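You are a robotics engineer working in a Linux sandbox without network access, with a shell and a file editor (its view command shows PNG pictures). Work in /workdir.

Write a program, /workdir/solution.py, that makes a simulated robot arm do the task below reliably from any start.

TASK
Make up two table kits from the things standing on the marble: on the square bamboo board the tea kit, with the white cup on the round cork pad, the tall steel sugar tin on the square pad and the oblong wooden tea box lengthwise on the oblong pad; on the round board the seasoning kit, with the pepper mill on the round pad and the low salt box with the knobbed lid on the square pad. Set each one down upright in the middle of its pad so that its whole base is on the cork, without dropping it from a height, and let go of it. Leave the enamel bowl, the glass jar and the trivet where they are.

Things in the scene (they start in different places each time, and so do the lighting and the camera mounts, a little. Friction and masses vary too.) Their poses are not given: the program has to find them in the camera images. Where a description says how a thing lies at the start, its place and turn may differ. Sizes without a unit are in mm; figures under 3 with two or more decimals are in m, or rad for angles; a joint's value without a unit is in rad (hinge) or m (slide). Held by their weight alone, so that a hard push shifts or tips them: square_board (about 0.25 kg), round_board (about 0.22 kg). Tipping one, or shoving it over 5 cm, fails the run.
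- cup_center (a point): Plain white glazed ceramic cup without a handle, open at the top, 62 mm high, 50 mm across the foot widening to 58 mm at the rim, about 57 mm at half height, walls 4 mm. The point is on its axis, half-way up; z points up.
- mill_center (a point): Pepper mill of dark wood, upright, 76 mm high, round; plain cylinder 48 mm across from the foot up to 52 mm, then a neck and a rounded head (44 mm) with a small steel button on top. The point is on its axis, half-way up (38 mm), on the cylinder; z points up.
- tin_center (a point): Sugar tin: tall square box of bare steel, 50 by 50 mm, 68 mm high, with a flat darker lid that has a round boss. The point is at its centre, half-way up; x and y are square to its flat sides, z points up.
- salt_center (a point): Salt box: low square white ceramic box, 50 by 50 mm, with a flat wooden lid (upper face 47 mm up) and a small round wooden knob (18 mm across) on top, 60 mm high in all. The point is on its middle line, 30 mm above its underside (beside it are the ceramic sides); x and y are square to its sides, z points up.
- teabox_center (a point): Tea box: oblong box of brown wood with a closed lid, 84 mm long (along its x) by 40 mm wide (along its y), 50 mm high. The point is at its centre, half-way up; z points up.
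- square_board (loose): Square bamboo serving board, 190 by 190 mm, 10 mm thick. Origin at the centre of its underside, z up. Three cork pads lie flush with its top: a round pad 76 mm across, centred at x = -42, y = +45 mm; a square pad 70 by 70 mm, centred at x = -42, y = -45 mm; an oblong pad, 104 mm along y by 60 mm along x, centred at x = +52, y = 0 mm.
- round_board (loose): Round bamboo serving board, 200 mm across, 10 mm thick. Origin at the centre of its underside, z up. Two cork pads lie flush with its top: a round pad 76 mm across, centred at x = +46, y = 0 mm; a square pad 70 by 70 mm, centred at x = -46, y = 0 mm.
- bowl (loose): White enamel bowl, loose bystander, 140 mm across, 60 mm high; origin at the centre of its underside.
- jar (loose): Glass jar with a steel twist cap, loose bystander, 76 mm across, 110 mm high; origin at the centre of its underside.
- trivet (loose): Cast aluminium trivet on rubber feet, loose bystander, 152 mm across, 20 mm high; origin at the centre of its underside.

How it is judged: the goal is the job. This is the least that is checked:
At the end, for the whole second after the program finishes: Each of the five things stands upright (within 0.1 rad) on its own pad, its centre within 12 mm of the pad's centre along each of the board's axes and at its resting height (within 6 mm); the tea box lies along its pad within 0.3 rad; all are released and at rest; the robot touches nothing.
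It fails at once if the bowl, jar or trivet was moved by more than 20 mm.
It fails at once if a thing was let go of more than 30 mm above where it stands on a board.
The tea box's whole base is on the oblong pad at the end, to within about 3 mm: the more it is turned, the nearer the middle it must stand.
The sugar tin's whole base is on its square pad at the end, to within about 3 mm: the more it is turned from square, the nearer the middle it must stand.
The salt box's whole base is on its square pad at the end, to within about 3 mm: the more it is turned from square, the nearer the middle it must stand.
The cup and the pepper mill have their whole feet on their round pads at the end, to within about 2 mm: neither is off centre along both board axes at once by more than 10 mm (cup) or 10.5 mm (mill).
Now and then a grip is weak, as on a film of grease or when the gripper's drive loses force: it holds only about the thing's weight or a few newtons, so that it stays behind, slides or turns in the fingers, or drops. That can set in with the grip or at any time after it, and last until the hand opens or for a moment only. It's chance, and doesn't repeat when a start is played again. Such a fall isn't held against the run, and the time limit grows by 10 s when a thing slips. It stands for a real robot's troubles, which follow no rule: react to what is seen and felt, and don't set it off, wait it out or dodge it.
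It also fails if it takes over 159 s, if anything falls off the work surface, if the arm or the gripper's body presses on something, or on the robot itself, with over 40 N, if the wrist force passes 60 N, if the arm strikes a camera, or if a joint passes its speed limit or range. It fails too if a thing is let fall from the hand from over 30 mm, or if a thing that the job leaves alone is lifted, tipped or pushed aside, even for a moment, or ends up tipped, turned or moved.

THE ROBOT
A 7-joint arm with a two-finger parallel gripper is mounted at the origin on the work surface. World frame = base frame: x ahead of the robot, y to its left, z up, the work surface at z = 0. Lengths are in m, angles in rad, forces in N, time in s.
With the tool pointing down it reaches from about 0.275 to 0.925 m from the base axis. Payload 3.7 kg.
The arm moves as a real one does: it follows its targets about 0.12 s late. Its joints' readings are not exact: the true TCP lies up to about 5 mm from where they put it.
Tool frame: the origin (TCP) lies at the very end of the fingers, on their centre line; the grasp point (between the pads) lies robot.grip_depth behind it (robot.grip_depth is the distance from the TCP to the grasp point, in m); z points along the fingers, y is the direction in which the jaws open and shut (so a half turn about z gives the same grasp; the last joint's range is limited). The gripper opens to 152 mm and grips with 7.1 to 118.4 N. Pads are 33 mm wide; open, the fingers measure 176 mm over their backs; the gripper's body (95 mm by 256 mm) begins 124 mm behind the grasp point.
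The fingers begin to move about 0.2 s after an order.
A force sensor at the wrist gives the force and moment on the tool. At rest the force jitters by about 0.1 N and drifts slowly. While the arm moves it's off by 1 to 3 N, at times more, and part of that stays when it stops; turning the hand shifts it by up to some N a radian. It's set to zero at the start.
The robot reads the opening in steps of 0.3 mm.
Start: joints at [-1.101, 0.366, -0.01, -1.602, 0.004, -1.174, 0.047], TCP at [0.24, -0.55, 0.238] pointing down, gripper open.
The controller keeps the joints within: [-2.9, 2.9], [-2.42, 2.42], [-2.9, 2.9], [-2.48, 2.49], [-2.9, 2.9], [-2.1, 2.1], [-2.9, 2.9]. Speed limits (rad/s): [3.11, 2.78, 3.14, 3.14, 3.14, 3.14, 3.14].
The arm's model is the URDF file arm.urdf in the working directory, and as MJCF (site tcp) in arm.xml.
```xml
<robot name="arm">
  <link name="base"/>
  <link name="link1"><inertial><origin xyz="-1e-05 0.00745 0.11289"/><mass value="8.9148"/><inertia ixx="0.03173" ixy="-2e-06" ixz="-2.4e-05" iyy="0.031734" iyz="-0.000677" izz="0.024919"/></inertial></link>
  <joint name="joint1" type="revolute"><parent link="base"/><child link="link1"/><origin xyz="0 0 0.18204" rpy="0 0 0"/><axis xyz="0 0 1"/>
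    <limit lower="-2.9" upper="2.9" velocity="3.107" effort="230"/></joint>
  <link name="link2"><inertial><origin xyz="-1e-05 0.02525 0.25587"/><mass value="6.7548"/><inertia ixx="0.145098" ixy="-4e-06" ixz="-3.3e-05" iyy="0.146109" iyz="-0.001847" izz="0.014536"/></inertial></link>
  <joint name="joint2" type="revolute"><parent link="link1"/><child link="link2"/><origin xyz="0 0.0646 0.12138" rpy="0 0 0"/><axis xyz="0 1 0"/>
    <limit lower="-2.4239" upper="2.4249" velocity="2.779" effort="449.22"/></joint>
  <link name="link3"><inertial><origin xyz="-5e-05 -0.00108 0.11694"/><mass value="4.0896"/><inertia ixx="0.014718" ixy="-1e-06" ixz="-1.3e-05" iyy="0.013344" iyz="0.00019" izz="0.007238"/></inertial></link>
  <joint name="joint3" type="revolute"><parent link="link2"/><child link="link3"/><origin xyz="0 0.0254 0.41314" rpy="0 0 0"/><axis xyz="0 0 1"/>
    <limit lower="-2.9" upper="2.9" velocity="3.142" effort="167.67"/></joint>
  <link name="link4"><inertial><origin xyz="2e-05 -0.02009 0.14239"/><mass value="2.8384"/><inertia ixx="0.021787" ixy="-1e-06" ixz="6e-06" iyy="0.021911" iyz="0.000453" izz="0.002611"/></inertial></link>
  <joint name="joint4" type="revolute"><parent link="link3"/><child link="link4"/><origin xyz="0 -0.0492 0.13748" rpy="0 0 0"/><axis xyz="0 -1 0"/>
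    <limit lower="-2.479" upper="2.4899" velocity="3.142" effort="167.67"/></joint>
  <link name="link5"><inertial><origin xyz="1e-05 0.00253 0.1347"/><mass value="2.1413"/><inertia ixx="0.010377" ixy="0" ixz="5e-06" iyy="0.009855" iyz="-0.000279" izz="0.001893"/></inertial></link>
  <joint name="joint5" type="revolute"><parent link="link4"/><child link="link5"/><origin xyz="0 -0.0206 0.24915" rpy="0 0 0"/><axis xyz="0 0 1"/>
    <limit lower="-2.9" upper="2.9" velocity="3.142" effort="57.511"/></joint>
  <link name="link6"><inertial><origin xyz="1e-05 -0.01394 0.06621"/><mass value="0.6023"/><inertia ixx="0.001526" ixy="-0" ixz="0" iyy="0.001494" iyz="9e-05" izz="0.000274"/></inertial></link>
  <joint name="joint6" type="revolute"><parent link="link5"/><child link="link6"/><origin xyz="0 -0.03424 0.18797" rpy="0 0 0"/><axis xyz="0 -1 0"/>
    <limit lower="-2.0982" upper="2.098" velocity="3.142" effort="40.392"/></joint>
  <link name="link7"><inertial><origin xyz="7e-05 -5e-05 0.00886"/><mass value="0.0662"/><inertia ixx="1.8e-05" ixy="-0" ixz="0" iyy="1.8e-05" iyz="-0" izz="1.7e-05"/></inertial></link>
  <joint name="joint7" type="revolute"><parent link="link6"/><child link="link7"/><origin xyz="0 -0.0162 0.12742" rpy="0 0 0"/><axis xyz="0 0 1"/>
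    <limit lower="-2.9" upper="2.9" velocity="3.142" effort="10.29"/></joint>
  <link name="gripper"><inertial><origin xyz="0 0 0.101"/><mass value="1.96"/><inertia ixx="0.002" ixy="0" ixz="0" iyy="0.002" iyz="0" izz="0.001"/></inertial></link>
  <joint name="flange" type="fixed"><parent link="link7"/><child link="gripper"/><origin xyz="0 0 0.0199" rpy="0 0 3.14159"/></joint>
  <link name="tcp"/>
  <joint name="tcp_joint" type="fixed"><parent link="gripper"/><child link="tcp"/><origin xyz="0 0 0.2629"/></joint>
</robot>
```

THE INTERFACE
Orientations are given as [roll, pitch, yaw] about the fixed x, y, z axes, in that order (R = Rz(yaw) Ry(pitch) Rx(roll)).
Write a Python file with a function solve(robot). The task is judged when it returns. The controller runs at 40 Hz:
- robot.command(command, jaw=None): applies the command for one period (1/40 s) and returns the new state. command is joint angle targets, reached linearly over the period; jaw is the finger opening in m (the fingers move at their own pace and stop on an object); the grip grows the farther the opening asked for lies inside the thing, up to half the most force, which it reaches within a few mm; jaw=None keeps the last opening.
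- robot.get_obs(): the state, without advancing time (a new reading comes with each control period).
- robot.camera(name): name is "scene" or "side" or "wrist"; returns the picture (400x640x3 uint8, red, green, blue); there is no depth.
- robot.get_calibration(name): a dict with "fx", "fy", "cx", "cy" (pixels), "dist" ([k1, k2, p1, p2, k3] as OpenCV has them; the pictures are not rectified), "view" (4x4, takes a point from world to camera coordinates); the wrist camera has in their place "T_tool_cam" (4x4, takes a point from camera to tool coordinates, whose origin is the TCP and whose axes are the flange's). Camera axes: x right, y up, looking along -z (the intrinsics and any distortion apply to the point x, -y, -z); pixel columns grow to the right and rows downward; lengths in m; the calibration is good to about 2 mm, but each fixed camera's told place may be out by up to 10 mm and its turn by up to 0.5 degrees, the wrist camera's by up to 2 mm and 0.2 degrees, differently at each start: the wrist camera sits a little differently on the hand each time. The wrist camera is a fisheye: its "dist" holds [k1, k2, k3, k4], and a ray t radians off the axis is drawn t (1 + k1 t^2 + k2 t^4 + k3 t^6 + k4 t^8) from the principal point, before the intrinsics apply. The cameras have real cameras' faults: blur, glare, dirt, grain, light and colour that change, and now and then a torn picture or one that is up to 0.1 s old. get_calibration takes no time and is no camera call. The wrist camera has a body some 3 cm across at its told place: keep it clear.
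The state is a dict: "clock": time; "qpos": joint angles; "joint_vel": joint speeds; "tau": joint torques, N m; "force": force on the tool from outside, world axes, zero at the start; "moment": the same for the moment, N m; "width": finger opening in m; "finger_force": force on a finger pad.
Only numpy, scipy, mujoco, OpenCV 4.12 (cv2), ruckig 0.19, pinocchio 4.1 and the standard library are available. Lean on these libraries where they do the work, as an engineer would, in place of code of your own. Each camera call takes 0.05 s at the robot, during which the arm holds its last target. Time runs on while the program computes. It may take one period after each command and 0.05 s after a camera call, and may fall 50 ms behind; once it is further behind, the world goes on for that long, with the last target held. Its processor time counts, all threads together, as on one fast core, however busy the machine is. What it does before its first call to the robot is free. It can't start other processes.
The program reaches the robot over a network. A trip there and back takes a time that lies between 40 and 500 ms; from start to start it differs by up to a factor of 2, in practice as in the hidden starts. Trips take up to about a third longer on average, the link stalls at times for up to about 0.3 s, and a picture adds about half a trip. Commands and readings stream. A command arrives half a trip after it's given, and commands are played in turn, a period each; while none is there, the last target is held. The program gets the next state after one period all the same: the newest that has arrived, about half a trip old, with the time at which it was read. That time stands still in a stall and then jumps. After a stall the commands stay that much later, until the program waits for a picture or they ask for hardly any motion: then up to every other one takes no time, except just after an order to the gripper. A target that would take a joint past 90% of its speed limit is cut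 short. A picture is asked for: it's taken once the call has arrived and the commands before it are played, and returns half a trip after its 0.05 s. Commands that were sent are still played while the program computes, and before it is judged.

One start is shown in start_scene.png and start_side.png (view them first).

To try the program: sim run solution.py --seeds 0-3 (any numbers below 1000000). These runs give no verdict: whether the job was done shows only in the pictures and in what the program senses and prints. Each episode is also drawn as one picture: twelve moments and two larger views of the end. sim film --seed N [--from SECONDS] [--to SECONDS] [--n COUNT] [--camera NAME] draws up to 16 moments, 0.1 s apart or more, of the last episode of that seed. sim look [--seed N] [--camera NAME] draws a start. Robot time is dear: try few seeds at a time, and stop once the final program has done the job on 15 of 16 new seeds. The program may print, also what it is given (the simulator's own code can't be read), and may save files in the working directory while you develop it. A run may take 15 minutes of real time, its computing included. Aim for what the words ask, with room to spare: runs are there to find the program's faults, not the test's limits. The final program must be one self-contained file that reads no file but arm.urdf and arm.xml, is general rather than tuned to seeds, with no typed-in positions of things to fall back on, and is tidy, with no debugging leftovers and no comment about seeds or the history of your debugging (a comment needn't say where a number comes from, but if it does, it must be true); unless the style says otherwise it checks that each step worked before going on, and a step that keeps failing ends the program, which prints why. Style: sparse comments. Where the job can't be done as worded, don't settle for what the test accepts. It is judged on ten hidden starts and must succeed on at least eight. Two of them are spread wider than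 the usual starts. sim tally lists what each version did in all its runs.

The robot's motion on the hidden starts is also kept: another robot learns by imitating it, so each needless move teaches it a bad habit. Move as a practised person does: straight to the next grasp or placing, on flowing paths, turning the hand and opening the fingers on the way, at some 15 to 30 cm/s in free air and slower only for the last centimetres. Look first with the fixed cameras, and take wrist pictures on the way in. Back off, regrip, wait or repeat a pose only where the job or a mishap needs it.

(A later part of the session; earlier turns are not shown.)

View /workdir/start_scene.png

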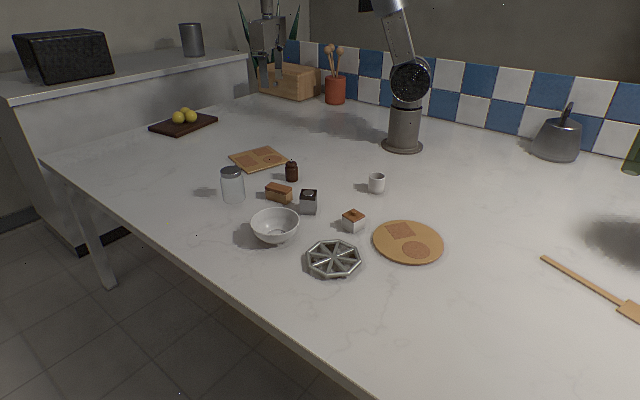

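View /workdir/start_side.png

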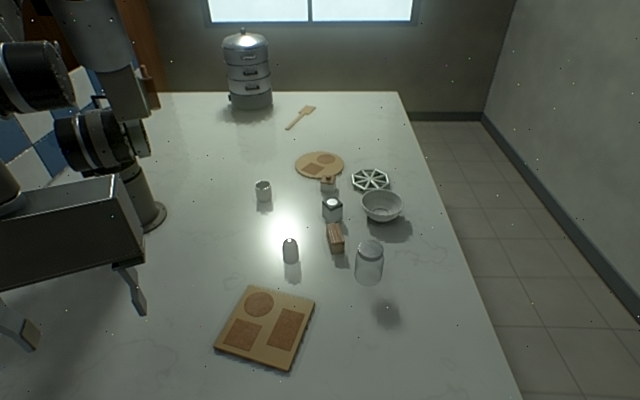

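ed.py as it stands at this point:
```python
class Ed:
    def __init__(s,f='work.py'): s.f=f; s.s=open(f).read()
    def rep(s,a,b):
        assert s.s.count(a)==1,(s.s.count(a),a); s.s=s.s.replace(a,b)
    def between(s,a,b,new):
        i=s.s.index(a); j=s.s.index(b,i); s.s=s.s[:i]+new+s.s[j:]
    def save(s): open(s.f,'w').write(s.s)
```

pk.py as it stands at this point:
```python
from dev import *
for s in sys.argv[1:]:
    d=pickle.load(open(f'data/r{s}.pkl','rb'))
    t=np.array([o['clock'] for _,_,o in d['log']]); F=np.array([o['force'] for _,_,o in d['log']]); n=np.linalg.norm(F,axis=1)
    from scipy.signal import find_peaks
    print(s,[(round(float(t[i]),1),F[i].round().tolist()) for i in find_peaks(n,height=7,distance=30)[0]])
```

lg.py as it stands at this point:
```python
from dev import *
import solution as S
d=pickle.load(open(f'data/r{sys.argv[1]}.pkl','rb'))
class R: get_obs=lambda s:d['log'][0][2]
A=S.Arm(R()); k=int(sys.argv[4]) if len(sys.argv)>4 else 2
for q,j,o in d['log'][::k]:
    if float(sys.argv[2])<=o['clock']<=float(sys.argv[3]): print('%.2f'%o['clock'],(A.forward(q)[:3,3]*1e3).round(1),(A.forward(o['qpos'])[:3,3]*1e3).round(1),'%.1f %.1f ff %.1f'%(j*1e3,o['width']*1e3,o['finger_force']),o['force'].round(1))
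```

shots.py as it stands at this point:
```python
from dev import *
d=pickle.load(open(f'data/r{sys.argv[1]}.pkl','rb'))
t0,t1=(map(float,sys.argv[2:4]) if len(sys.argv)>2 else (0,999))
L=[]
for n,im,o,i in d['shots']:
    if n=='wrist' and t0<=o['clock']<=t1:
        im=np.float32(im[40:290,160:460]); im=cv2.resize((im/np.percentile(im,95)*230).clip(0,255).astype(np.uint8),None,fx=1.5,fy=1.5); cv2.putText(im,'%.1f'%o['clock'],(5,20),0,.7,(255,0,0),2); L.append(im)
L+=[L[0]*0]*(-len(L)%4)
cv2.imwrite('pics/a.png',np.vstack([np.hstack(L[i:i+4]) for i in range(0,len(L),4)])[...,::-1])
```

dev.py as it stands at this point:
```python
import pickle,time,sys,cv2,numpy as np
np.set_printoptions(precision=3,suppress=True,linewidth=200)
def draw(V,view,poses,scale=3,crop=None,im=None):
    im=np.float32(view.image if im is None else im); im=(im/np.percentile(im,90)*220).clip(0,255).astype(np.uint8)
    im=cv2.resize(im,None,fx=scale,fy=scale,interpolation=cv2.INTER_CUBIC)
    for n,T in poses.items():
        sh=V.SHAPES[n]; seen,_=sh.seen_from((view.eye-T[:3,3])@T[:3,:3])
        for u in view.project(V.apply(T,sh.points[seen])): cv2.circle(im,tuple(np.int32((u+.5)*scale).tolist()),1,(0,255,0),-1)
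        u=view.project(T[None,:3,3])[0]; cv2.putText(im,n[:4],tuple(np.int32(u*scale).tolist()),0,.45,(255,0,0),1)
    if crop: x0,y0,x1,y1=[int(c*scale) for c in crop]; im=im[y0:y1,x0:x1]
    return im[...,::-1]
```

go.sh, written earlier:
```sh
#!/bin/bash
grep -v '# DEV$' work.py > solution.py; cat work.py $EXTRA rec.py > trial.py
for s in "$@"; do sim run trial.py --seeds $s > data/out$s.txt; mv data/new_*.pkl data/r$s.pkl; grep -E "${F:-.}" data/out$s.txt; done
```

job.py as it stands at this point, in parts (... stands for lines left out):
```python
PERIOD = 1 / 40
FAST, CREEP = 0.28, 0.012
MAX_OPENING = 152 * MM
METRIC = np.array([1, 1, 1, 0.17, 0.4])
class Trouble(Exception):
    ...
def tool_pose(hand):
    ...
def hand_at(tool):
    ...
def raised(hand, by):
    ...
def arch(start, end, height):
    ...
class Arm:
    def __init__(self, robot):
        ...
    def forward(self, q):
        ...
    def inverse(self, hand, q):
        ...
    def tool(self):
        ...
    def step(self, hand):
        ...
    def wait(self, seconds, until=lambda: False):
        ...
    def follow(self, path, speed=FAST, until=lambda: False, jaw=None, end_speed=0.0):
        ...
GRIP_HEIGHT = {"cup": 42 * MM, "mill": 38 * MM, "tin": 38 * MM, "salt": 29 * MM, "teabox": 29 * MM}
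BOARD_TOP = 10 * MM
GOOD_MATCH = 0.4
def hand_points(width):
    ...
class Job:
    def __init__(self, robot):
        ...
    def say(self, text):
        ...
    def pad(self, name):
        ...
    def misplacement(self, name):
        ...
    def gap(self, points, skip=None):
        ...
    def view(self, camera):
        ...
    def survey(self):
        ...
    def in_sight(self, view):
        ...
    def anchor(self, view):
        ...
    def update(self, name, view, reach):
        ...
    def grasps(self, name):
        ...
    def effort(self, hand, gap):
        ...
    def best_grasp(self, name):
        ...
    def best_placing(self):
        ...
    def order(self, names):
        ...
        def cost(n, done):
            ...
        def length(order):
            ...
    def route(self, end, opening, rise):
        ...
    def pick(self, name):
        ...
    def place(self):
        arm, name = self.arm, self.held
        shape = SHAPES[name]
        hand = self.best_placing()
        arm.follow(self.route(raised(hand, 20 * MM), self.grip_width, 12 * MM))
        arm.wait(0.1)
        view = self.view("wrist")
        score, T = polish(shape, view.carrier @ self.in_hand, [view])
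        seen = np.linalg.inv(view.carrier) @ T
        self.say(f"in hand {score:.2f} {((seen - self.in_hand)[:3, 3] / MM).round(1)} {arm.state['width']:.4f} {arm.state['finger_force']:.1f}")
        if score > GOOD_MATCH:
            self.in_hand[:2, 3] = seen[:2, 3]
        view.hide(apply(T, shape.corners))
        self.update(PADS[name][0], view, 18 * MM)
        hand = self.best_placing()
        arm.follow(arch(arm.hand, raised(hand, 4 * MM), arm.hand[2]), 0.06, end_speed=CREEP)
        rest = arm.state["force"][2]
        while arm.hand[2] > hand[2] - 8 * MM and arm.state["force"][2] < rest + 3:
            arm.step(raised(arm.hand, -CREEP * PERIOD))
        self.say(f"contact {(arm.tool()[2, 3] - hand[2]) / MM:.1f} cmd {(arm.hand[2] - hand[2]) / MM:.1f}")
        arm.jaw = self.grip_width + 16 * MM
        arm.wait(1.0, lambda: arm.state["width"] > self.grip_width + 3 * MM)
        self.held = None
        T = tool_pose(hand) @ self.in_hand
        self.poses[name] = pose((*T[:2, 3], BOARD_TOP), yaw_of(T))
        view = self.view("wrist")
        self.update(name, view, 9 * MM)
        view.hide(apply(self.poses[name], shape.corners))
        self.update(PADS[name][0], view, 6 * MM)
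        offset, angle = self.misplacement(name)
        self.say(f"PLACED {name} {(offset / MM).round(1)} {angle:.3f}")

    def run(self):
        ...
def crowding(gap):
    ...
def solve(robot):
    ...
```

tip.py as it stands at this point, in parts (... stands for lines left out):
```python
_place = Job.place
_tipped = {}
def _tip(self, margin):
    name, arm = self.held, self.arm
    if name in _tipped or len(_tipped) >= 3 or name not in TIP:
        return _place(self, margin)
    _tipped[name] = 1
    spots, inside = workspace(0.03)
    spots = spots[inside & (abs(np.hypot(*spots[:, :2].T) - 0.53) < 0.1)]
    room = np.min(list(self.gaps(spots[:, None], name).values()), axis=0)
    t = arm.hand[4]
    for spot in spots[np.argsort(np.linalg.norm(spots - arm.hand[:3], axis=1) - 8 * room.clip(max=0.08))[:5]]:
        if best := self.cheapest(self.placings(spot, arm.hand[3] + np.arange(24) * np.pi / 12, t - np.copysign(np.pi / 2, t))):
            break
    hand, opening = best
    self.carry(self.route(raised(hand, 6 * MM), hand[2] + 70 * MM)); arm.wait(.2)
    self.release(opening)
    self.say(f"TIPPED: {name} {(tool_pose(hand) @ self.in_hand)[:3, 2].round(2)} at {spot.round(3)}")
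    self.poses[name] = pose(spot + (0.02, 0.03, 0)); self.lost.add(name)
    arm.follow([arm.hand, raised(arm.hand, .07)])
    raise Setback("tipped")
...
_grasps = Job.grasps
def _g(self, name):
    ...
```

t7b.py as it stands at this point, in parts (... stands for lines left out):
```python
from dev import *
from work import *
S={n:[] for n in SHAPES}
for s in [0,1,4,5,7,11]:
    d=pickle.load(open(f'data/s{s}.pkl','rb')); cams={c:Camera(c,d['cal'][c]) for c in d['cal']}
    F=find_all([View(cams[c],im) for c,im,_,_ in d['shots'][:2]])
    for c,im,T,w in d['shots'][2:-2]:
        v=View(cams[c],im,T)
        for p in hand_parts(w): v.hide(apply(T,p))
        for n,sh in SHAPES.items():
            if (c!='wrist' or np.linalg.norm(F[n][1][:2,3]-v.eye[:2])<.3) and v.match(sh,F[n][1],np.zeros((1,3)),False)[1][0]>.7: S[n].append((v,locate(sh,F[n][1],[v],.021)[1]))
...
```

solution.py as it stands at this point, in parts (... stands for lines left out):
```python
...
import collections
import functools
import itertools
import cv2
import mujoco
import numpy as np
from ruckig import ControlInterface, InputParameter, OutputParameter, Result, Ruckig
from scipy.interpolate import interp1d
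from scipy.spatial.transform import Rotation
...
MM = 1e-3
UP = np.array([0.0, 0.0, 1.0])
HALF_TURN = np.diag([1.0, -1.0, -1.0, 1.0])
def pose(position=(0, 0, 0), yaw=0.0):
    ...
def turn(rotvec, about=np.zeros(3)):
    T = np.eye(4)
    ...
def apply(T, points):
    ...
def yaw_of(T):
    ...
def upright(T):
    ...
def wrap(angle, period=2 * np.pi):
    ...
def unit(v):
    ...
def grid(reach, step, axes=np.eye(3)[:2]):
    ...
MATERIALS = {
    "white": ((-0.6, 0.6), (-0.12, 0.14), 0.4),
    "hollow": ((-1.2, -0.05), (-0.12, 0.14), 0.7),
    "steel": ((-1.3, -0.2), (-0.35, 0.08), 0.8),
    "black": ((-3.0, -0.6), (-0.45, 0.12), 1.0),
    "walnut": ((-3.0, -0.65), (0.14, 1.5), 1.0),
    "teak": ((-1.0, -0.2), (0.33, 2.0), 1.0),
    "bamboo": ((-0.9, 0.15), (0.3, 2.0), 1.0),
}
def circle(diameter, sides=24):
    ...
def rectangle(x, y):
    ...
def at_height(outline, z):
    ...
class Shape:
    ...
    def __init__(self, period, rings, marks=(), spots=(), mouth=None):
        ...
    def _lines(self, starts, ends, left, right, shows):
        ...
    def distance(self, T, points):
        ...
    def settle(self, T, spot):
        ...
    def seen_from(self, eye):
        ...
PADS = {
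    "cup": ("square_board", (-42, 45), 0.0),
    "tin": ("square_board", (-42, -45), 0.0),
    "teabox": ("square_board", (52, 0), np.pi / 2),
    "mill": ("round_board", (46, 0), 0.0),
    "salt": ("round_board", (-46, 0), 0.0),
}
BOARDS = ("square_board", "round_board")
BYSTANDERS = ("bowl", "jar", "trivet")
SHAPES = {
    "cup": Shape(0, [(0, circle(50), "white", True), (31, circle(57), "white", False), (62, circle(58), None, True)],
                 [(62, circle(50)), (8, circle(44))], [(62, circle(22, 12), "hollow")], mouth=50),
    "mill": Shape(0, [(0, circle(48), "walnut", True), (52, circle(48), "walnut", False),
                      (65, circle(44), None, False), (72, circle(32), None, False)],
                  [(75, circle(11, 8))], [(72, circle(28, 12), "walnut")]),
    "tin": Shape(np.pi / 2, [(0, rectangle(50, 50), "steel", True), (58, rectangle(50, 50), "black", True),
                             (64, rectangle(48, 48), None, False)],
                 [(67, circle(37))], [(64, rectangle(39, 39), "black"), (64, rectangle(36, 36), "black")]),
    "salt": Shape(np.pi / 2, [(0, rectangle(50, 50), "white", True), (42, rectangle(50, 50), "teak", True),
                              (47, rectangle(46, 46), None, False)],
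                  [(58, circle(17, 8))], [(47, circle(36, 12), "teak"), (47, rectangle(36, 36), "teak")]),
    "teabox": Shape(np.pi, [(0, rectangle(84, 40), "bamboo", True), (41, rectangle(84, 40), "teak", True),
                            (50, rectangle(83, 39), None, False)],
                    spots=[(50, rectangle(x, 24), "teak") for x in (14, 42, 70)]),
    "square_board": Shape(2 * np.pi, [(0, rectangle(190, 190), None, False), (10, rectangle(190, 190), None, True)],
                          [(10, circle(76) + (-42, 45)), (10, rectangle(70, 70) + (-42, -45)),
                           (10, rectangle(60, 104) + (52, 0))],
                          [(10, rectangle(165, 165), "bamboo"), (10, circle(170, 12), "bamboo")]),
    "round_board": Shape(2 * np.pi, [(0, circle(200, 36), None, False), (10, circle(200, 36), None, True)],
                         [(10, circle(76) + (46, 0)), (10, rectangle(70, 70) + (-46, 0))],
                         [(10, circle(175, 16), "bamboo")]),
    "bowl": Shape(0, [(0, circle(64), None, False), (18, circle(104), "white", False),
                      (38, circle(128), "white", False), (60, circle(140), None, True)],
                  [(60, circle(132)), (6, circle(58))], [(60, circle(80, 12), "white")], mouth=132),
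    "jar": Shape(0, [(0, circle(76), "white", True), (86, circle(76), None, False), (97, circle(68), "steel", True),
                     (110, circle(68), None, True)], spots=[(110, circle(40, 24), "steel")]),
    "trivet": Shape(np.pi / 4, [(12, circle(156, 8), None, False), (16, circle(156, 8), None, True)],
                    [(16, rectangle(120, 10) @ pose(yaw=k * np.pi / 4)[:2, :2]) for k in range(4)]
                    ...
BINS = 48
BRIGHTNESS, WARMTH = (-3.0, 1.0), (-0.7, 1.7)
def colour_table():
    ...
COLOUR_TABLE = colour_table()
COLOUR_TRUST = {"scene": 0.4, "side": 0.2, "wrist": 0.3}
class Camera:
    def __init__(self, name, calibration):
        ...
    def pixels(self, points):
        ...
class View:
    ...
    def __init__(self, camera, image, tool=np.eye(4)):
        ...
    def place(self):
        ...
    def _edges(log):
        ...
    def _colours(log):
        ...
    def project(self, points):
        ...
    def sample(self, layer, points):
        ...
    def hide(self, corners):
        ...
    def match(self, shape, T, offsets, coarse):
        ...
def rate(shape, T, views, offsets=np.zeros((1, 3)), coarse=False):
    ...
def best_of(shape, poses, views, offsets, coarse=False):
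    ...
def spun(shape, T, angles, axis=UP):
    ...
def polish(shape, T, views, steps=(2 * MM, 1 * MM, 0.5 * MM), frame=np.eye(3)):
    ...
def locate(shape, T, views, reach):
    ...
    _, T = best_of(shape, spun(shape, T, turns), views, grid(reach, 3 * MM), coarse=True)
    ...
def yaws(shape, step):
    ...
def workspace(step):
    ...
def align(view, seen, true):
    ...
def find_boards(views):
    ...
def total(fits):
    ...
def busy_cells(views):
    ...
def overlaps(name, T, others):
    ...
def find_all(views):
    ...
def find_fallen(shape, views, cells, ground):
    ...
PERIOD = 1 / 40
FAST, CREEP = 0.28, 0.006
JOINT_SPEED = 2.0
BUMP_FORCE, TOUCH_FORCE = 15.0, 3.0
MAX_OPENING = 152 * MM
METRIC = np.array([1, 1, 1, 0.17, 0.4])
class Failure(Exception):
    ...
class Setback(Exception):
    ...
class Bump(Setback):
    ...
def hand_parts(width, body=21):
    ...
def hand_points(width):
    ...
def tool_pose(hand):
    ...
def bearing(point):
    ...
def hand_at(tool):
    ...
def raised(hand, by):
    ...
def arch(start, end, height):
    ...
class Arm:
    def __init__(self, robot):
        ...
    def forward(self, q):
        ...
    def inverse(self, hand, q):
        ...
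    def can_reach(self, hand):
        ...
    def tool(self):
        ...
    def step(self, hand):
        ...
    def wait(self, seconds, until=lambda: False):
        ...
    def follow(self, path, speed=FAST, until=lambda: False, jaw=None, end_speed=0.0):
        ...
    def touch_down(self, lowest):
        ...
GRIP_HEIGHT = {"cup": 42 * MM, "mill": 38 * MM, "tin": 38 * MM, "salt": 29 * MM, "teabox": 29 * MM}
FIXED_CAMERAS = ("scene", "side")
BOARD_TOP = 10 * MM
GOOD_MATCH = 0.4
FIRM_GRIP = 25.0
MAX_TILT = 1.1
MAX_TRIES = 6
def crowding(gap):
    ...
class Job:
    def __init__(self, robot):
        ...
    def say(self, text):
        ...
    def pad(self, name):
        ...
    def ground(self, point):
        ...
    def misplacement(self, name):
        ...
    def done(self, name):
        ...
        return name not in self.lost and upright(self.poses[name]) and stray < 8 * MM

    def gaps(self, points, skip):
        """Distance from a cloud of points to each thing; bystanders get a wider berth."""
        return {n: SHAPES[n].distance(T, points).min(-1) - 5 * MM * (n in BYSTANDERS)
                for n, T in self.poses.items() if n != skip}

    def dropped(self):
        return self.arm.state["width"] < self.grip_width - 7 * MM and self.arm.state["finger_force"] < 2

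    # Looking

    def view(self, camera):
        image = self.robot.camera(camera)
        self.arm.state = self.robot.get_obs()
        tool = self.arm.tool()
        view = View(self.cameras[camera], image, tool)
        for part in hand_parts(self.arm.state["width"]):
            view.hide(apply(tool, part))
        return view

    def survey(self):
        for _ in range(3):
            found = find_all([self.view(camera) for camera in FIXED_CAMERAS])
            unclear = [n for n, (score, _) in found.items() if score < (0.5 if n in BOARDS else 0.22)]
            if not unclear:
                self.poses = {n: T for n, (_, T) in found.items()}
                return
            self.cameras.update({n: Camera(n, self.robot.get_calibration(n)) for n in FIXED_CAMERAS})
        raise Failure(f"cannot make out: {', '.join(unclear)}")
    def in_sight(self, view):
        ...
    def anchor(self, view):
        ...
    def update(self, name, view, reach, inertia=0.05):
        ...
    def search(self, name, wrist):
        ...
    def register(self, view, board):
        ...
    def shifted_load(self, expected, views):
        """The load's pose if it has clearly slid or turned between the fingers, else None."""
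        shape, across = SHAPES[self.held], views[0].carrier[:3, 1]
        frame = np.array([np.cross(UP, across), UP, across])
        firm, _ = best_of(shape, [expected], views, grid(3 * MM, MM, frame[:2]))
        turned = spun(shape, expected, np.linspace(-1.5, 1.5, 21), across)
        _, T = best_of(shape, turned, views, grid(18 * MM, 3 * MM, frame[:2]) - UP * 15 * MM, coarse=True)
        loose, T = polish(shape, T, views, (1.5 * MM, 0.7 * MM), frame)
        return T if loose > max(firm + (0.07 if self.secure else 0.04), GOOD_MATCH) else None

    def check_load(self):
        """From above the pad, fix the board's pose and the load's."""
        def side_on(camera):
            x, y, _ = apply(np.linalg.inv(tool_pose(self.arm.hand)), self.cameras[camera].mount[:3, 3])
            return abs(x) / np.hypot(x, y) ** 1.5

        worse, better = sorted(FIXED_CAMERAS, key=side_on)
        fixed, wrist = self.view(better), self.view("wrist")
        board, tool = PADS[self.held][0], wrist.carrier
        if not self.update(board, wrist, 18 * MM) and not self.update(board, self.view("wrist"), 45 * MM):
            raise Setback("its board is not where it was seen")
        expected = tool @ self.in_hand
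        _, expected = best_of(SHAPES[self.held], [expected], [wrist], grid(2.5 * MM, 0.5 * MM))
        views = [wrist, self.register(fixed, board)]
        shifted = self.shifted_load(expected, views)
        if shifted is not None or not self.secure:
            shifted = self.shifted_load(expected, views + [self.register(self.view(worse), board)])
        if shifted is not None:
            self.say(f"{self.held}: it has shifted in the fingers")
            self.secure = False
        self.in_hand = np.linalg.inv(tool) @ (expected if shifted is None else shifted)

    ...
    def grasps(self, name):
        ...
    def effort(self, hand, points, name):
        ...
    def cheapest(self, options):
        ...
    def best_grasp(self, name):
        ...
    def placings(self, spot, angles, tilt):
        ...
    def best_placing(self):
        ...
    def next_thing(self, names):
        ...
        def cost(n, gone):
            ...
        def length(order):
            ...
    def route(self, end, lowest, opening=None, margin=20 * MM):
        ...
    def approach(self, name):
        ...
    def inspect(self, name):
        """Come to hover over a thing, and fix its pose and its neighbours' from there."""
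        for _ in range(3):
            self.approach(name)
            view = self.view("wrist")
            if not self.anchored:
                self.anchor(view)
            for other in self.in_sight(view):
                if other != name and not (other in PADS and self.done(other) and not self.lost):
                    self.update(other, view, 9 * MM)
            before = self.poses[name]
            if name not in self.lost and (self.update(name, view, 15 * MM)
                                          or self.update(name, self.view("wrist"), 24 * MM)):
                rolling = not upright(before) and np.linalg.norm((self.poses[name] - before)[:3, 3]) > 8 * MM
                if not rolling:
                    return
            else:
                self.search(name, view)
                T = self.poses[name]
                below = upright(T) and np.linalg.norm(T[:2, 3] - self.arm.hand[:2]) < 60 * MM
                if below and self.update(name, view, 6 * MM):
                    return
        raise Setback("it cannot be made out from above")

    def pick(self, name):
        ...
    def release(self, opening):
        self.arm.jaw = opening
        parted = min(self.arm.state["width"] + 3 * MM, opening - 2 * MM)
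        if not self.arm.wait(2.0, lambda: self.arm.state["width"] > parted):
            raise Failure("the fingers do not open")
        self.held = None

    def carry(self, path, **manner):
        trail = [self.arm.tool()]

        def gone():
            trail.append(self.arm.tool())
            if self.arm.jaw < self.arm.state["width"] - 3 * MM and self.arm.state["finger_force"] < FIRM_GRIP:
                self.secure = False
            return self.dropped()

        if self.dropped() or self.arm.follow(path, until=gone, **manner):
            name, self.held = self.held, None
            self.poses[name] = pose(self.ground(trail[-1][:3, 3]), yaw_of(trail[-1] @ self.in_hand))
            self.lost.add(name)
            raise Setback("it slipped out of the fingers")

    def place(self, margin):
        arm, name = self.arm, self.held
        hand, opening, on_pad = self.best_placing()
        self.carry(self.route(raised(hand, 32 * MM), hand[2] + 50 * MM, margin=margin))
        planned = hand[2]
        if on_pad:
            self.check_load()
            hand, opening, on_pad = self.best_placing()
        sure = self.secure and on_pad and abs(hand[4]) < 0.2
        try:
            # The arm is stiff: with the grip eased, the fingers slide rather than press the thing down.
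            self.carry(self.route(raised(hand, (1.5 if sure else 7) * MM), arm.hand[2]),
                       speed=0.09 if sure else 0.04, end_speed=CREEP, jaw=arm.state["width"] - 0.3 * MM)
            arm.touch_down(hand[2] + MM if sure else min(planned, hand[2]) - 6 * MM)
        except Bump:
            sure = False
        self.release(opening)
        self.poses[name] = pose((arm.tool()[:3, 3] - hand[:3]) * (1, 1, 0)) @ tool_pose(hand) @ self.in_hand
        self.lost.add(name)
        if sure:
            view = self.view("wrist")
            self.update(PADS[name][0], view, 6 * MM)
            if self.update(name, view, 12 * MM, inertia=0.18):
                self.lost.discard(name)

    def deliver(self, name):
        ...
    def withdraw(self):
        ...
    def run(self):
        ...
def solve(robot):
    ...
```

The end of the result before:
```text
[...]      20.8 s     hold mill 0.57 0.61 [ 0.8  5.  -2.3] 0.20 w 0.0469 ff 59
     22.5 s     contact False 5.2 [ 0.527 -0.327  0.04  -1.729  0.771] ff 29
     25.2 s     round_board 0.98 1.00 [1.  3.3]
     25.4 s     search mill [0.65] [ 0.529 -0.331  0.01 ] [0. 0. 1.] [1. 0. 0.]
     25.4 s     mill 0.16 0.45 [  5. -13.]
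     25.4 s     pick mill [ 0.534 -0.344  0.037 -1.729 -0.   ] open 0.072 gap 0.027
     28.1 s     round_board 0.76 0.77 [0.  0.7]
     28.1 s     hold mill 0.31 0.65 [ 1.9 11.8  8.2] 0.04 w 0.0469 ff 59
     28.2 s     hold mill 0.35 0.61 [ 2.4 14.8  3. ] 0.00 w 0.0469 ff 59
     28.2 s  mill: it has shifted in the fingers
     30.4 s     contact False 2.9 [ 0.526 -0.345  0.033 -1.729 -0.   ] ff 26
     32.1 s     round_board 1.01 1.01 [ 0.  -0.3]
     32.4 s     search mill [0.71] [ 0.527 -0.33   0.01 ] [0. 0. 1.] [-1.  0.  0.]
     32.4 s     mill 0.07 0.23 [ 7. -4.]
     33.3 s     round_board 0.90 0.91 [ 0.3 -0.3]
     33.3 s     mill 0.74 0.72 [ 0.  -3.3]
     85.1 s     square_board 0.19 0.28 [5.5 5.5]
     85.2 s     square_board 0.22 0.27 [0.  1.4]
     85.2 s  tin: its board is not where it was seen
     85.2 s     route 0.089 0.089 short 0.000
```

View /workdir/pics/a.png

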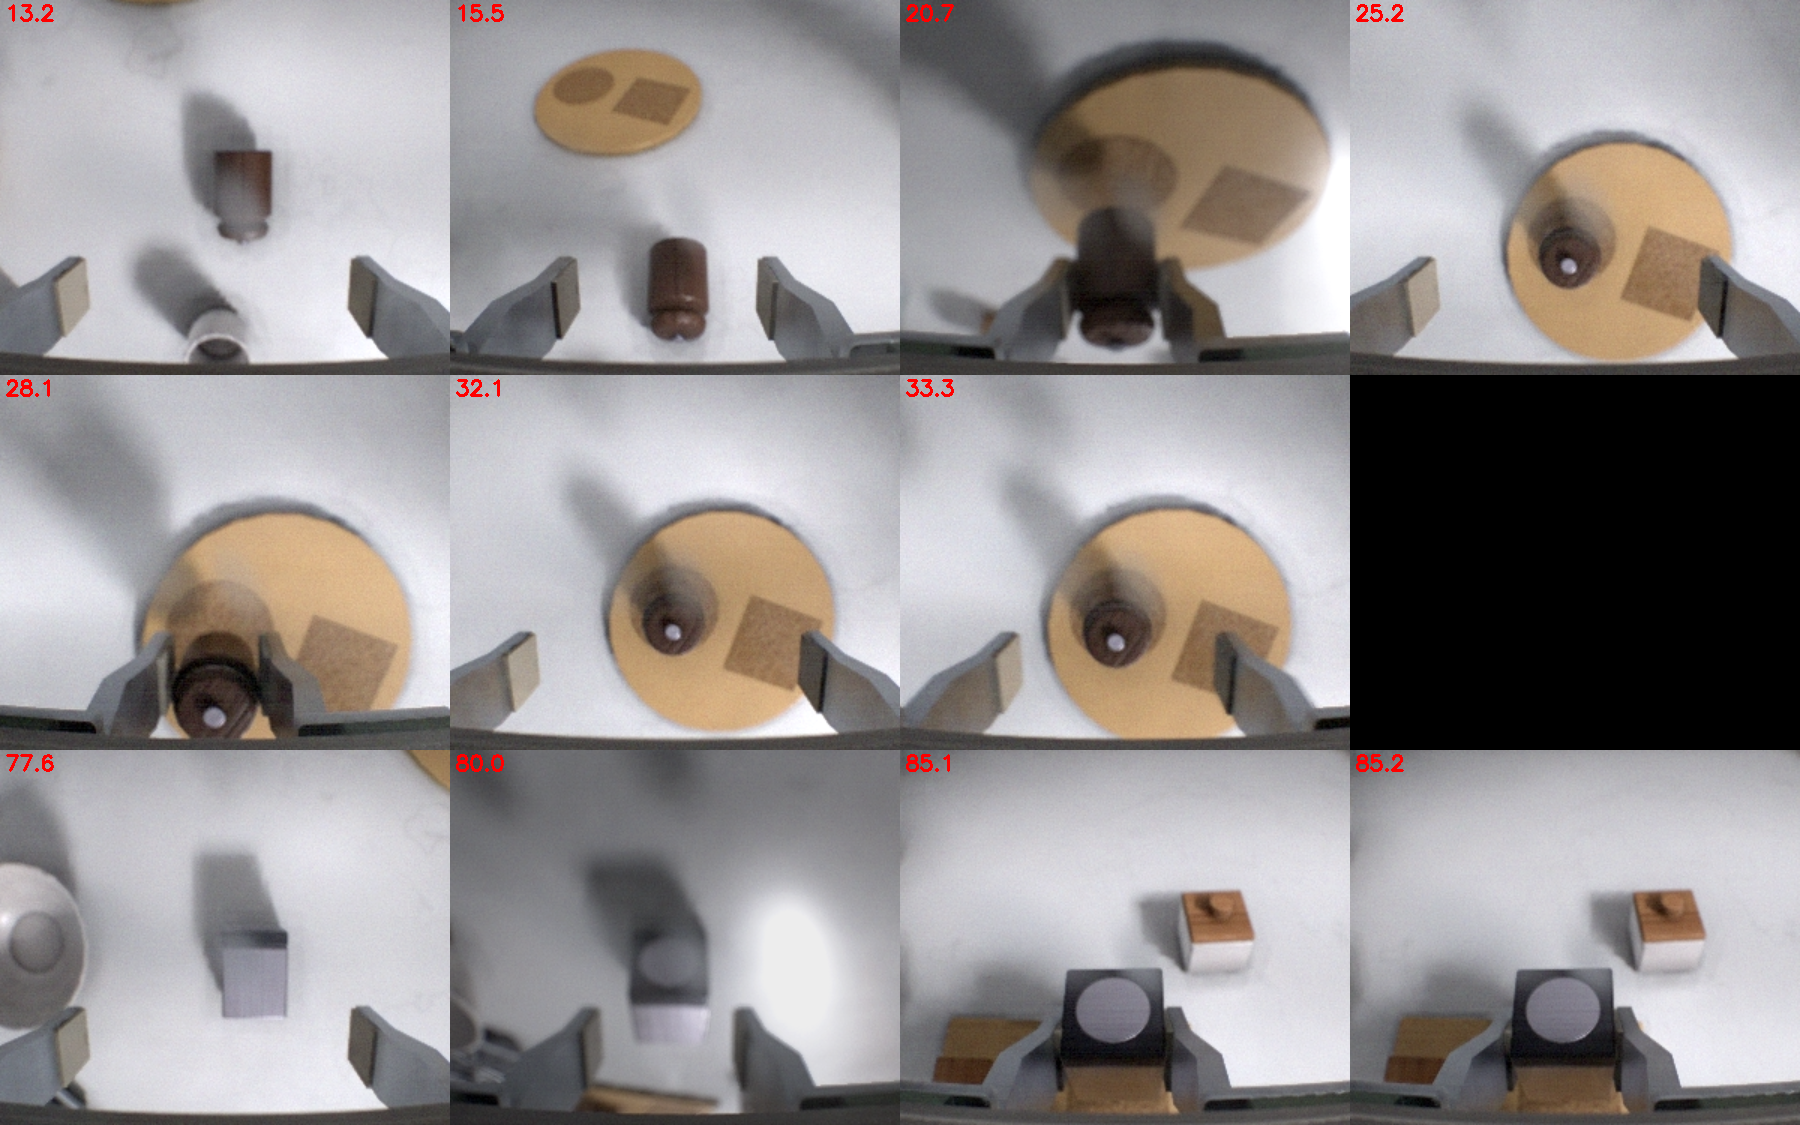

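```bash
cd /workdir; python3 - <<'E' || exit
from ed import Ed
e=Ed()
e.rep('''                if below and self.update(name, view, 6 * MM):''','''                if below and self.update(name, self.view("wrist"), 6 * MM):''')
e.rep('''        if not self.update(board, wrist, 18 * MM) and not self.update(board, self.view("wrist"), 45 * MM):
            raise Setback("its board is not where it was seen")
''','''        if not self.update(board, wrist, 18 * MM):
            wrist = self.view("wrist")
            if not self.update(board, wrist, 45 * MM) and not self.update(board, fixed, 45 * MM):
                raise Setback("its board is not where it was seen")
        tool = wrist.carrier
''')
e.rep("board, tool = PADS[self.held][0], wrist.carrier","board = PADS[self.held][0]")
e.rep('''        planned = hand[2]
        if on_pad:
''','''        planned = hand[2]
        if on_pad and abs(hand[4]) < 0.2:
''')
e.rep('''ff {self.arm.state['finger_force']:.0f}")  # DEV
        return T''','''ff {self.arm.state['finger_force']:.0f} {np.array([[best_of(shape, [S], [v], grid(2 * MM, MM, frame[:2]))[0] for S in (expected, T)] for v in views]).round(2).ravel()}")  # DEV
        return T''')
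e.save()
E
cat > shift.py <<'E'


# dev only: grasp higher or tilted than the program believes, as if the thing had slid or turned
_pick, _best = Job.pick, Job.best_grasp
_seen = set()
def _p(self, name):
    if name in _seen: return _pick(self, name)
    _seen.add(name); dz, t = SHIFT[name]; keep = []
    def b(self, name):
        hand, w, o = _best(self, name); keep.append(hand)
        return hand_at(tool_pose((*(hand[:3] + UP * (.0115 + dz)), hand[3], t)) @ pose(UP * .0115)), w, o
    Job.best_grasp = b
    try: _pick(self, name)
    finally: Job.best_grasp = _best
    self.arm.follow([self.arm.hand, self.arm.hand + (0, 0, .05, 0, -t)])
    self.in_hand = np.linalg.inv(tool_pose(keep[0])) @ self.poses[name]
    self.say(f"SHIFTED: {name} {dz} {t}")
Job.pick = _p
E
echo 'SHIFT={"cup":(.014,0),"tin":(.005,.35),"mill":(.018,0),"salt":(.006,-.4),"teabox":(.016,0)}' > sha.py
export F='seed|peaks|:|hold|contact|pick|search|Error|line'; EXTRA="shift.py sha.py" ./go.sh 7;  python3 pk.py 7
```

```text
seed 7: stopped at 34.90 s: the force at the wrist passed 60 N (34.9 s, 1.95 s of it while the program computed)
  peaks (forces smoothed over 0.04 s; joint_speed as a share of its limit): {'wrist_N': 66.22, 'joint_speed': 0.5}
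  printed:
      5.3 s     pick mill [ 0.699  0.049  0.044 -0.897 -0.   ] open 0.072 gap 0.032
      7.5 s  SHIFTED: mill 0.018 0
      9.7 s     hold mill 0.45 0.57 [ -3.7   4.6 -39.6] 0.15 w 0.0462 ff 59 [0.55 0.68 0.13 0.51]
      9.9 s     hold mill 0.33 0.58 [ -2.8   3.5 -29.3] 0.11 w 0.0462 ff 59 [0.55 0.78 0.13 0.32 0.24 0.63]
      9.9 s  mill: it has shifted in the fingers
     13.8 s     contact False -5.4 [ 0.584  0.406  0.065 -0.897  0.106] ff 2
     16.0 s     search mill [0.76] [0.582 0.411 0.01 ] [0. 0. 1.] [1. 0. 0.]
     16.2 s  mill: on its pad, off by 1.4, 0.1 mm and 0.00 rad
     18.5 s     pick teabox [ 0.552  0.194  0.034  0.949 -0.   ] open 0.064 gap 0.045
     20.4 s  SHIFTED: teabox 0.016 0
     23.5 s     hold teabox 0.58 0.77 [ -0.6  -2.2 -14.2] 0.02 w 0.0397 ff 59 [0.8  0.92 0.35 0.63]
     23.7 s     hold teabox 0.51 0.70 [ -0.6  -2.1 -14.2] 0.02 w 0.0397 ff 59 [0.8  0.92 0.35 0.63 0.36 0.6 ]
     23.7 s  teabox: it has shifted in the fingers
     25.6 s     contact False 1.3 [ 0.597 -0.388  0.042  1.308  0.026] ff 24
     27.7 s     search teabox [0.69] [ 0.596 -0.39   0.01 ] [0. 0. 1.] [0.26 0.96 0.  ]
     28.1 s  teabox: on its pad, off by 0.9, 1.3 mm and 0.02 rad
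     30.3 s     pick cup [ 0.562 -0.014  0.045  1.308 -0.   ] open 0.082 gap 0.079
     32.2 s  SHIFTED: cup 0.014 0
     34.2 s     hold cup 0.54 0.57 [ -1.2  -2.  -11.3] 0.00 w 0.0560 ff 59 [0.76 0.75 0.26 0.35]
seed 7 drawn, picture: /workdir/pics/film_20_7.png
7 [(14.1, [0.0, 0.0, 8.0]), (25.8, [-2.0, 0.0, 8.0])]
```

```bash
cd /workdir; python3 - <<'E' || exit
from ed import Ed
e=Ed()
e.rep("raised(hand, 32 * MM), hand[2] + 50 * MM","raised(hand, 28 * MM), hand[2] + 50 * MM")
e.rep('''        try:
            # The arm is stiff: with the grip eased, the fingers slide rather than press the thing down.
''','''        self.check_grip()
        # The arm is stiff: with the grip eased, the fingers slide rather than press the thing down.
        arm.jaw = arm.state["width"] - (0.25 if SHAPES[name].boxy else 0.1) * MM
        try:
''')
e.rep(''', end_speed=CREEP, jaw=arm.state["width"] - 0.3 * MM)''',''', end_speed=CREEP)''')
e.rep('''            self.carry(self.route(raised(hand, (1.5''','''            arm.follow(self.route(raised(hand, (1.5''')
e.rep("0.07 if self.secure else 0.04","0.1 if self.secure else 0.05")
e.between("    def dropped(","    # Looking","")
e.between("    def carry(","    def place(self, margin",'''    def dropped(self):
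        """Whether the fingers have closed on nothing. Until then, keeps track of the load and of weak spells."""
        width, force = self.arm.state["width"], self.arm.state["finger_force"]
        if width < self.grip_width - 7 * MM and force < 2:
            return True
        self.secure &= force > FIRM_GRIP
        self.poses[self.held] = self.arm.tool() @ self.in_hand
        return False

    def check_grip(self):
        if self.dropped():
            T = self.poses[self.held]
            self.poses[self.held] = pose(self.ground(T[:3, 3]), yaw_of(T))
            self.lost.add(self.held)
            self.held = None
            raise Setback("it slipped out of the fingers")

''')
e.rep('''        self.carry(self.route(raised(hand, 28 * MM), hand[2] + 50 * MM, margin=margin))
''','''        arm.follow(self.route(raised(hand, 28 * MM), hand[2] + 50 * MM, margin=margin), until=self.dropped)
        self.check_grip()
''')
e.rep('''        board = PADS[self.held][0]
''','''        self.check_grip()
        board = PADS[self.held][0]
''')
e.save()
t=Ed('tip.py'); t.rep("self.carry(","arm.follow("); t.save()
E
export F='seed|peaks|:|hold|contact|search|Error|line'; EXTRA="shift.py sha.py" ./go.sh 7;  python3 pk.py 7
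```

```text
seed 7: ran (90.93 s, 3.38 s of it while the program computed)
  peaks (forces smoothed over 0.04 s; joint_speed as a share of its limit): {'wrist_N': 41.41, 'joint_speed': 0.52}
  printed:
      7.4 s  SHIFTED: mill 0.018 0
      9.7 s     hold mill 0.39 0.68 [ -6.    7.5 -32.4] 0.06 w 0.0462 ff 59 [0.65 0.9  0.07 0.46]
      9.8 s     hold mill 0.30 0.65 [ -5.1   6.4 -27.1] 0.01 w 0.0462 ff 59 [0.65 0.99 0.07 0.36 0.15 0.62]
      9.8 s  mill: it has shifted in the fingers
     13.9 s     contact False -9.4 [ 0.584  0.406  0.064 -0.897  0.012] ff 28
     15.9 s     search mill [0.78] [0.582 0.408 0.01 ] [0. 0. 1.] [1. 0. 0.]
     16.1 s  mill: on its pad, off by -0.6, -3.0 mm and 0.00 rad
     20.3 s  SHIFTED: teabox 0.016 0
     23.4 s     hold teabox 0.61 0.72 [ -0.4  -1.5 -14.1] 0.02 w 0.0397 ff 59 [0.8  0.83 0.44 0.66]
     23.6 s     hold teabox 0.52 0.67 [ -0.4  -1.4 -13.5] 0.04 w 0.0397 ff 59 [0.8  0.82 0.44 0.66 0.33 0.59]
     23.6 s  teabox: it has shifted in the fingers
     25.5 s     contact False 2.7 [ 0.596 -0.388  0.041  1.308  0.045] ff 22
     27.6 s     search teabox [0.74] [ 0.595 -0.389  0.06 ] [ 0.  0. -1.] [0.26 0.96 0.  ]
     36.6 s     contact False -0.0 [ 0.601 -0.157  0.034  1.697  0.771] ff 13
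     39.6 s     search teabox [0.77] [ 0.602 -0.178  0.042] [-0.09  1.    0.  ] [-0.  0. -1.]
     48.9 s     contact False 0.6 [ 0.599 -0.383  0.031  1.297 -0.771] ff 17
     52.0 s     search teabox [0.7] [ 0.598 -0.39   0.01 ] [0. 0. 1.] [-0.26 -0.96  0.  ]
     52.3 s  teabox: on its pad, off by 0.7, 4.8 mm and 0.00 rad
     56.5 s  SHIFTED: cup 0.014 0
     58.5 s     hold cup 0.49 0.52 [ -0.   -0.1 -12. ] 0.03 w 0.0560 ff 59 [0.71 0.6  0.26 0.42]
     59.9 s     contact False 5.8 [ 0.517 -0.322  0.041  1.035 -0.   ] ff 19
     61.9 s     search cup [0.58] [ 0.517 -0.322  0.01 ] [0. 0. 1.] [1. 0. 0.]
     62.1 s  cup: on its pad, off by -1.7, -2.8 mm and 0.00 rad
     66.3 s  salt: the hand met something
     67.1 s  salt: the hand met something
     67.8 s  salt: the hand met something
     73.1 s     contact False 0.1 [ 0.53   0.334  0.036  0.974 -0.4  ] ff 21
     75.7 s     search salt [0.57, 0.57] [0.527 0.33  0.01 ] [0. 0. 1.] [0.55 0.84 0.  ]
     76.5 s  salt: on its pad, off by -2.6, -0.1 mm and 0.01 rad
     80.8 s  tin: the hand met something
     81.5 s  tin: the hand met something
     86.7 s     contact False 0.2 [ 0.495 -0.408  0.042  1.309  0.35 ] ff 21
     89.1 s     search tin [0.71] [ 0.496 -0.405  0.01 ] [0. 0. 1.] [0.23 0.97 0.  ]
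     89.5 s  tin: on its pad, off by 0.1, 1.7 mm and 0.02 rad
seed 7 drawn, picture: /workdir/pics/film_21_7.png
7 [(14.0, [-3.0, 1.0, 9.0]), (25.6, [-2.0, -1.0, 9.0]), (36.7, [-3.0, 1.0, 11.0]), (49.0, [-3.0, -3.0, 7.0]), (59.5, [-6.0, 3.0, 49.0]), (66.7, [7.0, 4.0, 34.0]), (67.4, [3.0, 2.0, 12.0]), (73.2, [-6.0, -4.0, 16.0]), (80.5, [1.0, 4.0, 28.0]), (86.8, [-1.0, 4.0, 11.0])]
```

```bash
cd /workdir; python3 lg.py 7 59.0 59.9 1 | cut -c1-110 | sed -n '1,30p'; python3 shots.py 7 27 53
cat > t8.py <<'E'
from dev import *
from work import *
col={}
for s in [0,1,4,5,7,11]:
    d=pickle.load(open(f'data/s{s}.pkl','rb')); cams={c:Camera(c,d['cal'][c]) for c in d['cal']}
    F=find_all([View(cams[c],im) for c,im,_,_ in d['shots'][:2]])
    for c,im,T,w in d['shots'][2:-2]:
        v=View(cams[c],im,T); im=im[:288] if c=='wrist' else cv2.undistort(im,cams[c].K,cams[c].dist)
        log=np.log(cv2.GaussianBlur(np.float32(im),(0,0),1)+2+.08*im.mean()); red=log@[1,-2,1]; red-=np.median(red[80:-40,120:-120])
        for n in ('teabox','salt','round_board','mill'):
            sh=SHAPES[n]
            if (c!='wrist' or np.linalg.norm(F[n][1][:2,3]-v.eye[:2])<.25):
                sc,P=locate(sh,F[n][1],[v],.021); _,sl=sh.seen_from((v.eye-P[:3,3])@P[:3,:3]); r=v.sample(red,apply(P,sh.spots))
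                if sc>.5:
                  for m in set(sh.materials[sl>0]): col.setdefault((n,list(MATERIALS)[m],c),[]).extend(r[(sl>0)&(sh.materials==m)])
for k in sorted(col): print(k,np.percentile(col[k],[5,25,50,75,95]).round(2))
E
python3 t8.py
```

View /workdir/pics/a.png

```text
59.00 [ 517.5 -321.6   68.5] [ 516.9 -323.    68.9] 55.9 56.5 ff 23.3 [-0.4 -0.  -1.2]
59.02 [ 517.4 -321.6   68.5] [ 516.9 -322.9   68.8] 55.9 56.5 ff 23.2 [-0.3  0.2 -1.6]
59.05 [ 517.4 -321.6   68.5] [ 516.8 -322.9   68.8] 55.9 56.5 ff 23.2 [-0.4  0.4 -1.7]
59.08 [ 517.3 -321.6   68.4] [ 516.7 -322.8   68.8] 55.9 56.5 ff 23.2 [-1.   0.8 -1. ]
59.10 [ 517.2 -321.6   68.2] [ 516.8 -322.9   68.7] 55.9 56.5 ff 23.2 [-0.5  0.3 -1.4]
59.12 [ 517.2 -321.7   68. ] [ 516.9 -323.    68.7] 55.9 56.5 ff 23.2 [-0.6  0.3 -1.5]
59.15 [ 517.1 -321.7   67.4] [ 517.  -323.    68.7] 55.9 56.5 ff 23.2 [-0.6 -0.3 -1.6]
59.17 [ 517.1 -321.7   66.5] [ 516.9 -323.    68.6] 55.9 56.5 ff 23.2 [-0.8 -0.2 -1.9]
59.20 [ 517.  -321.7   65. ] [ 516.9 -322.9   68.6] 55.9 56.5 ff 23.2 [-0.6 -0.6 -1.6]
59.23 [ 517.  -321.7   63.1] [ 516.9 -322.9   68.5] 55.9 56.5 ff 23.2 [-0.9 -0.5 -1.6]
59.25 [ 517.  -321.7   60.9] [ 516.8 -322.9   68.5] 55.9 56.5 ff 23.2 [-0.8 -0.2 -1.3]
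59.27 [ 516.9 -321.7   58.7] [ 516.9 -322.9   68.4] 55.9 56.5 ff 23.2 [-1.2 -0.3 -1.6]
59.30 [ 516.9 -321.7   56.5] [ 516.9 -323.    68.2] 55.9 56.5 ff 23.2 [-1.7 -0.7 -0.9]
59.33 [ 516.9 -321.7   54.2] [ 517.1 -323.1   67.8] 55.9 56.5 ff 23.2 [-1.6 -0.6 -0.5]
59.35 [ 516.9 -321.7   52. ] [ 517.2 -323.1   67.1] 55.9 56.5 ff 23.2 [-1.3 -0.7  0.3]
59.38 [ 516.9 -321.7   49.9] [ 517.4 -323.2   65.9] 55.9 56.5 ff 23.2 [-1.1 -0.6 -0.3]
59.40 [ 516.9 -321.7   48. ] [ 517.5 -323.3   64.5] 55.9 56.5 ff 23.2 [-0.9 -0.8 -0.6]
59.42 [ 516.9 -321.7   46.3] [ 517.5 -323.3   62.7] 55.9 56.5 ff 23.2 [-0.5 -0.7 -0.7]
59.45 [ 516.9 -321.7   45. ] [ 517.4 -323.3   60.6] 55.9 56.5 ff 23.2 [-0.9 -0.7 -1. ]
59.48 [ 516.9 -321.7   43.9] [ 517.3 -323.3   58.3] 55.9 56.5 ff 23.2 [-0.9 -0.3 -0.9]
59.50 [ 516.9 -321.7   43.2] [ 517.1 -323.2   55.8] 55.9 56.5 ff 23.2 [-1.  -1.1 -1.4]
59.52 [ 516.9 -321.7   42.7] [ 516.8 -323.    53.4] 55.9 56.5 ff 23.3 [-2.2  1.1  8. ]
59.55 [ 516.9 -321.7   42.3] [ 516.9 -323.2   51.9] 55.9 56.5 ff 22.7 [-5.6  3.4 49.3]
59.58 [ 516.9 -323.2   51.9] [ 516.9 -323.3   50.3] 55.9 56.5 ff 23.1 [-5.1  3.1 45.6]
59.60 [ 516.9 -323.2   51.9] [ 516.9 -323.3   49.2] 55.9 56.5 ff 21.7 [-6.6  3.4 46.6]
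59.62 [ 516.9 -323.2   51.9] [ 516.9 -323.3   48. ] 55.9 56.5 ff 20.0 [-5.8  3.4 40.8]
59.65 [ 516.9 -323.2   51.9] [ 516.9 -323.3   47. ] 55.9 56.5 ff 19.1 [-6.   3.4 39.4]
59.67 [ 516.9 -323.2   51.9] [ 516.9 -323.3   46.3] 55.9 56.2 ff 18.6 [-3.7  1.9 34.2]
59.70 [ 516.9 -323.2   51.9] [ 516.9 -323.2   46.3] 55.9 56.2 ff 18.9 [-3.4  0.9 24.9]
59.73 [ 516.9 -323.2   51.9] [ 516.9 -323.3   46.2] 55.9 56.2 ff 19.1 [-3.4  1.1 29.6]
('mill', 'walnut', 'scene') [-0.02  0.08  0.12  0.16  0.28]
('mill', 'walnut', 'side') [-0.03  0.01  0.03  0.06  0.17]
('mill', 'walnut', 'wrist') [0.02 0.1  0.15 0.21 0.49]
('round_board', 'bamboo', 'scene') [-0.14 -0.12 -0.1  -0.07  0.02]
('round_board', 'bamboo', 'side') [-0.13 -0.1  -0.07 -0.03  0.02]
('round_board', 'bamboo', 'wrist') [-0.24 -0.19 -0.1  -0.07 -0.02]
('salt', 'teak', 'scene') [-0.02  0.04  0.08  0.12  0.17]
('salt', 'teak', 'side') [-0.    0.01  0.03  0.06  0.09]
('salt', 'teak', 'wrist') [-0.12 -0.03  0.01  0.07  0.12]
('salt', 'white', 'scene') [-0.05 -0.03 -0.01  0.    0.05]
('salt', 'white', 'side') [-0.06 -0.05 -0.01 -0.01  0.  ]
('salt', 'white', 'wrist') [-0.05 -0.04 -0.02 -0.    0.02]
('teabox', 'bamboo', 'scene') [-0.1  -0.08 -0.05 -0.02  0.04]
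('teabox', 'bamboo', 'side') [-0.07 -0.04 -0.02  0.    0.04]
('teabox', 'bamboo', 'wrist') [-0.16 -0.13 -0.11 -0.06  0.04]
('teabox', 'teak', 'scene') [-0.03  0.01  0.05  0.07  0.12]
('teabox', 'teak', 'side') [-0.03  0.02  0.04  0.05  0.09]
('teabox', 'teak', 'wrist') [-0.13 -0.04  0.01  0.06  0.1 ]
```

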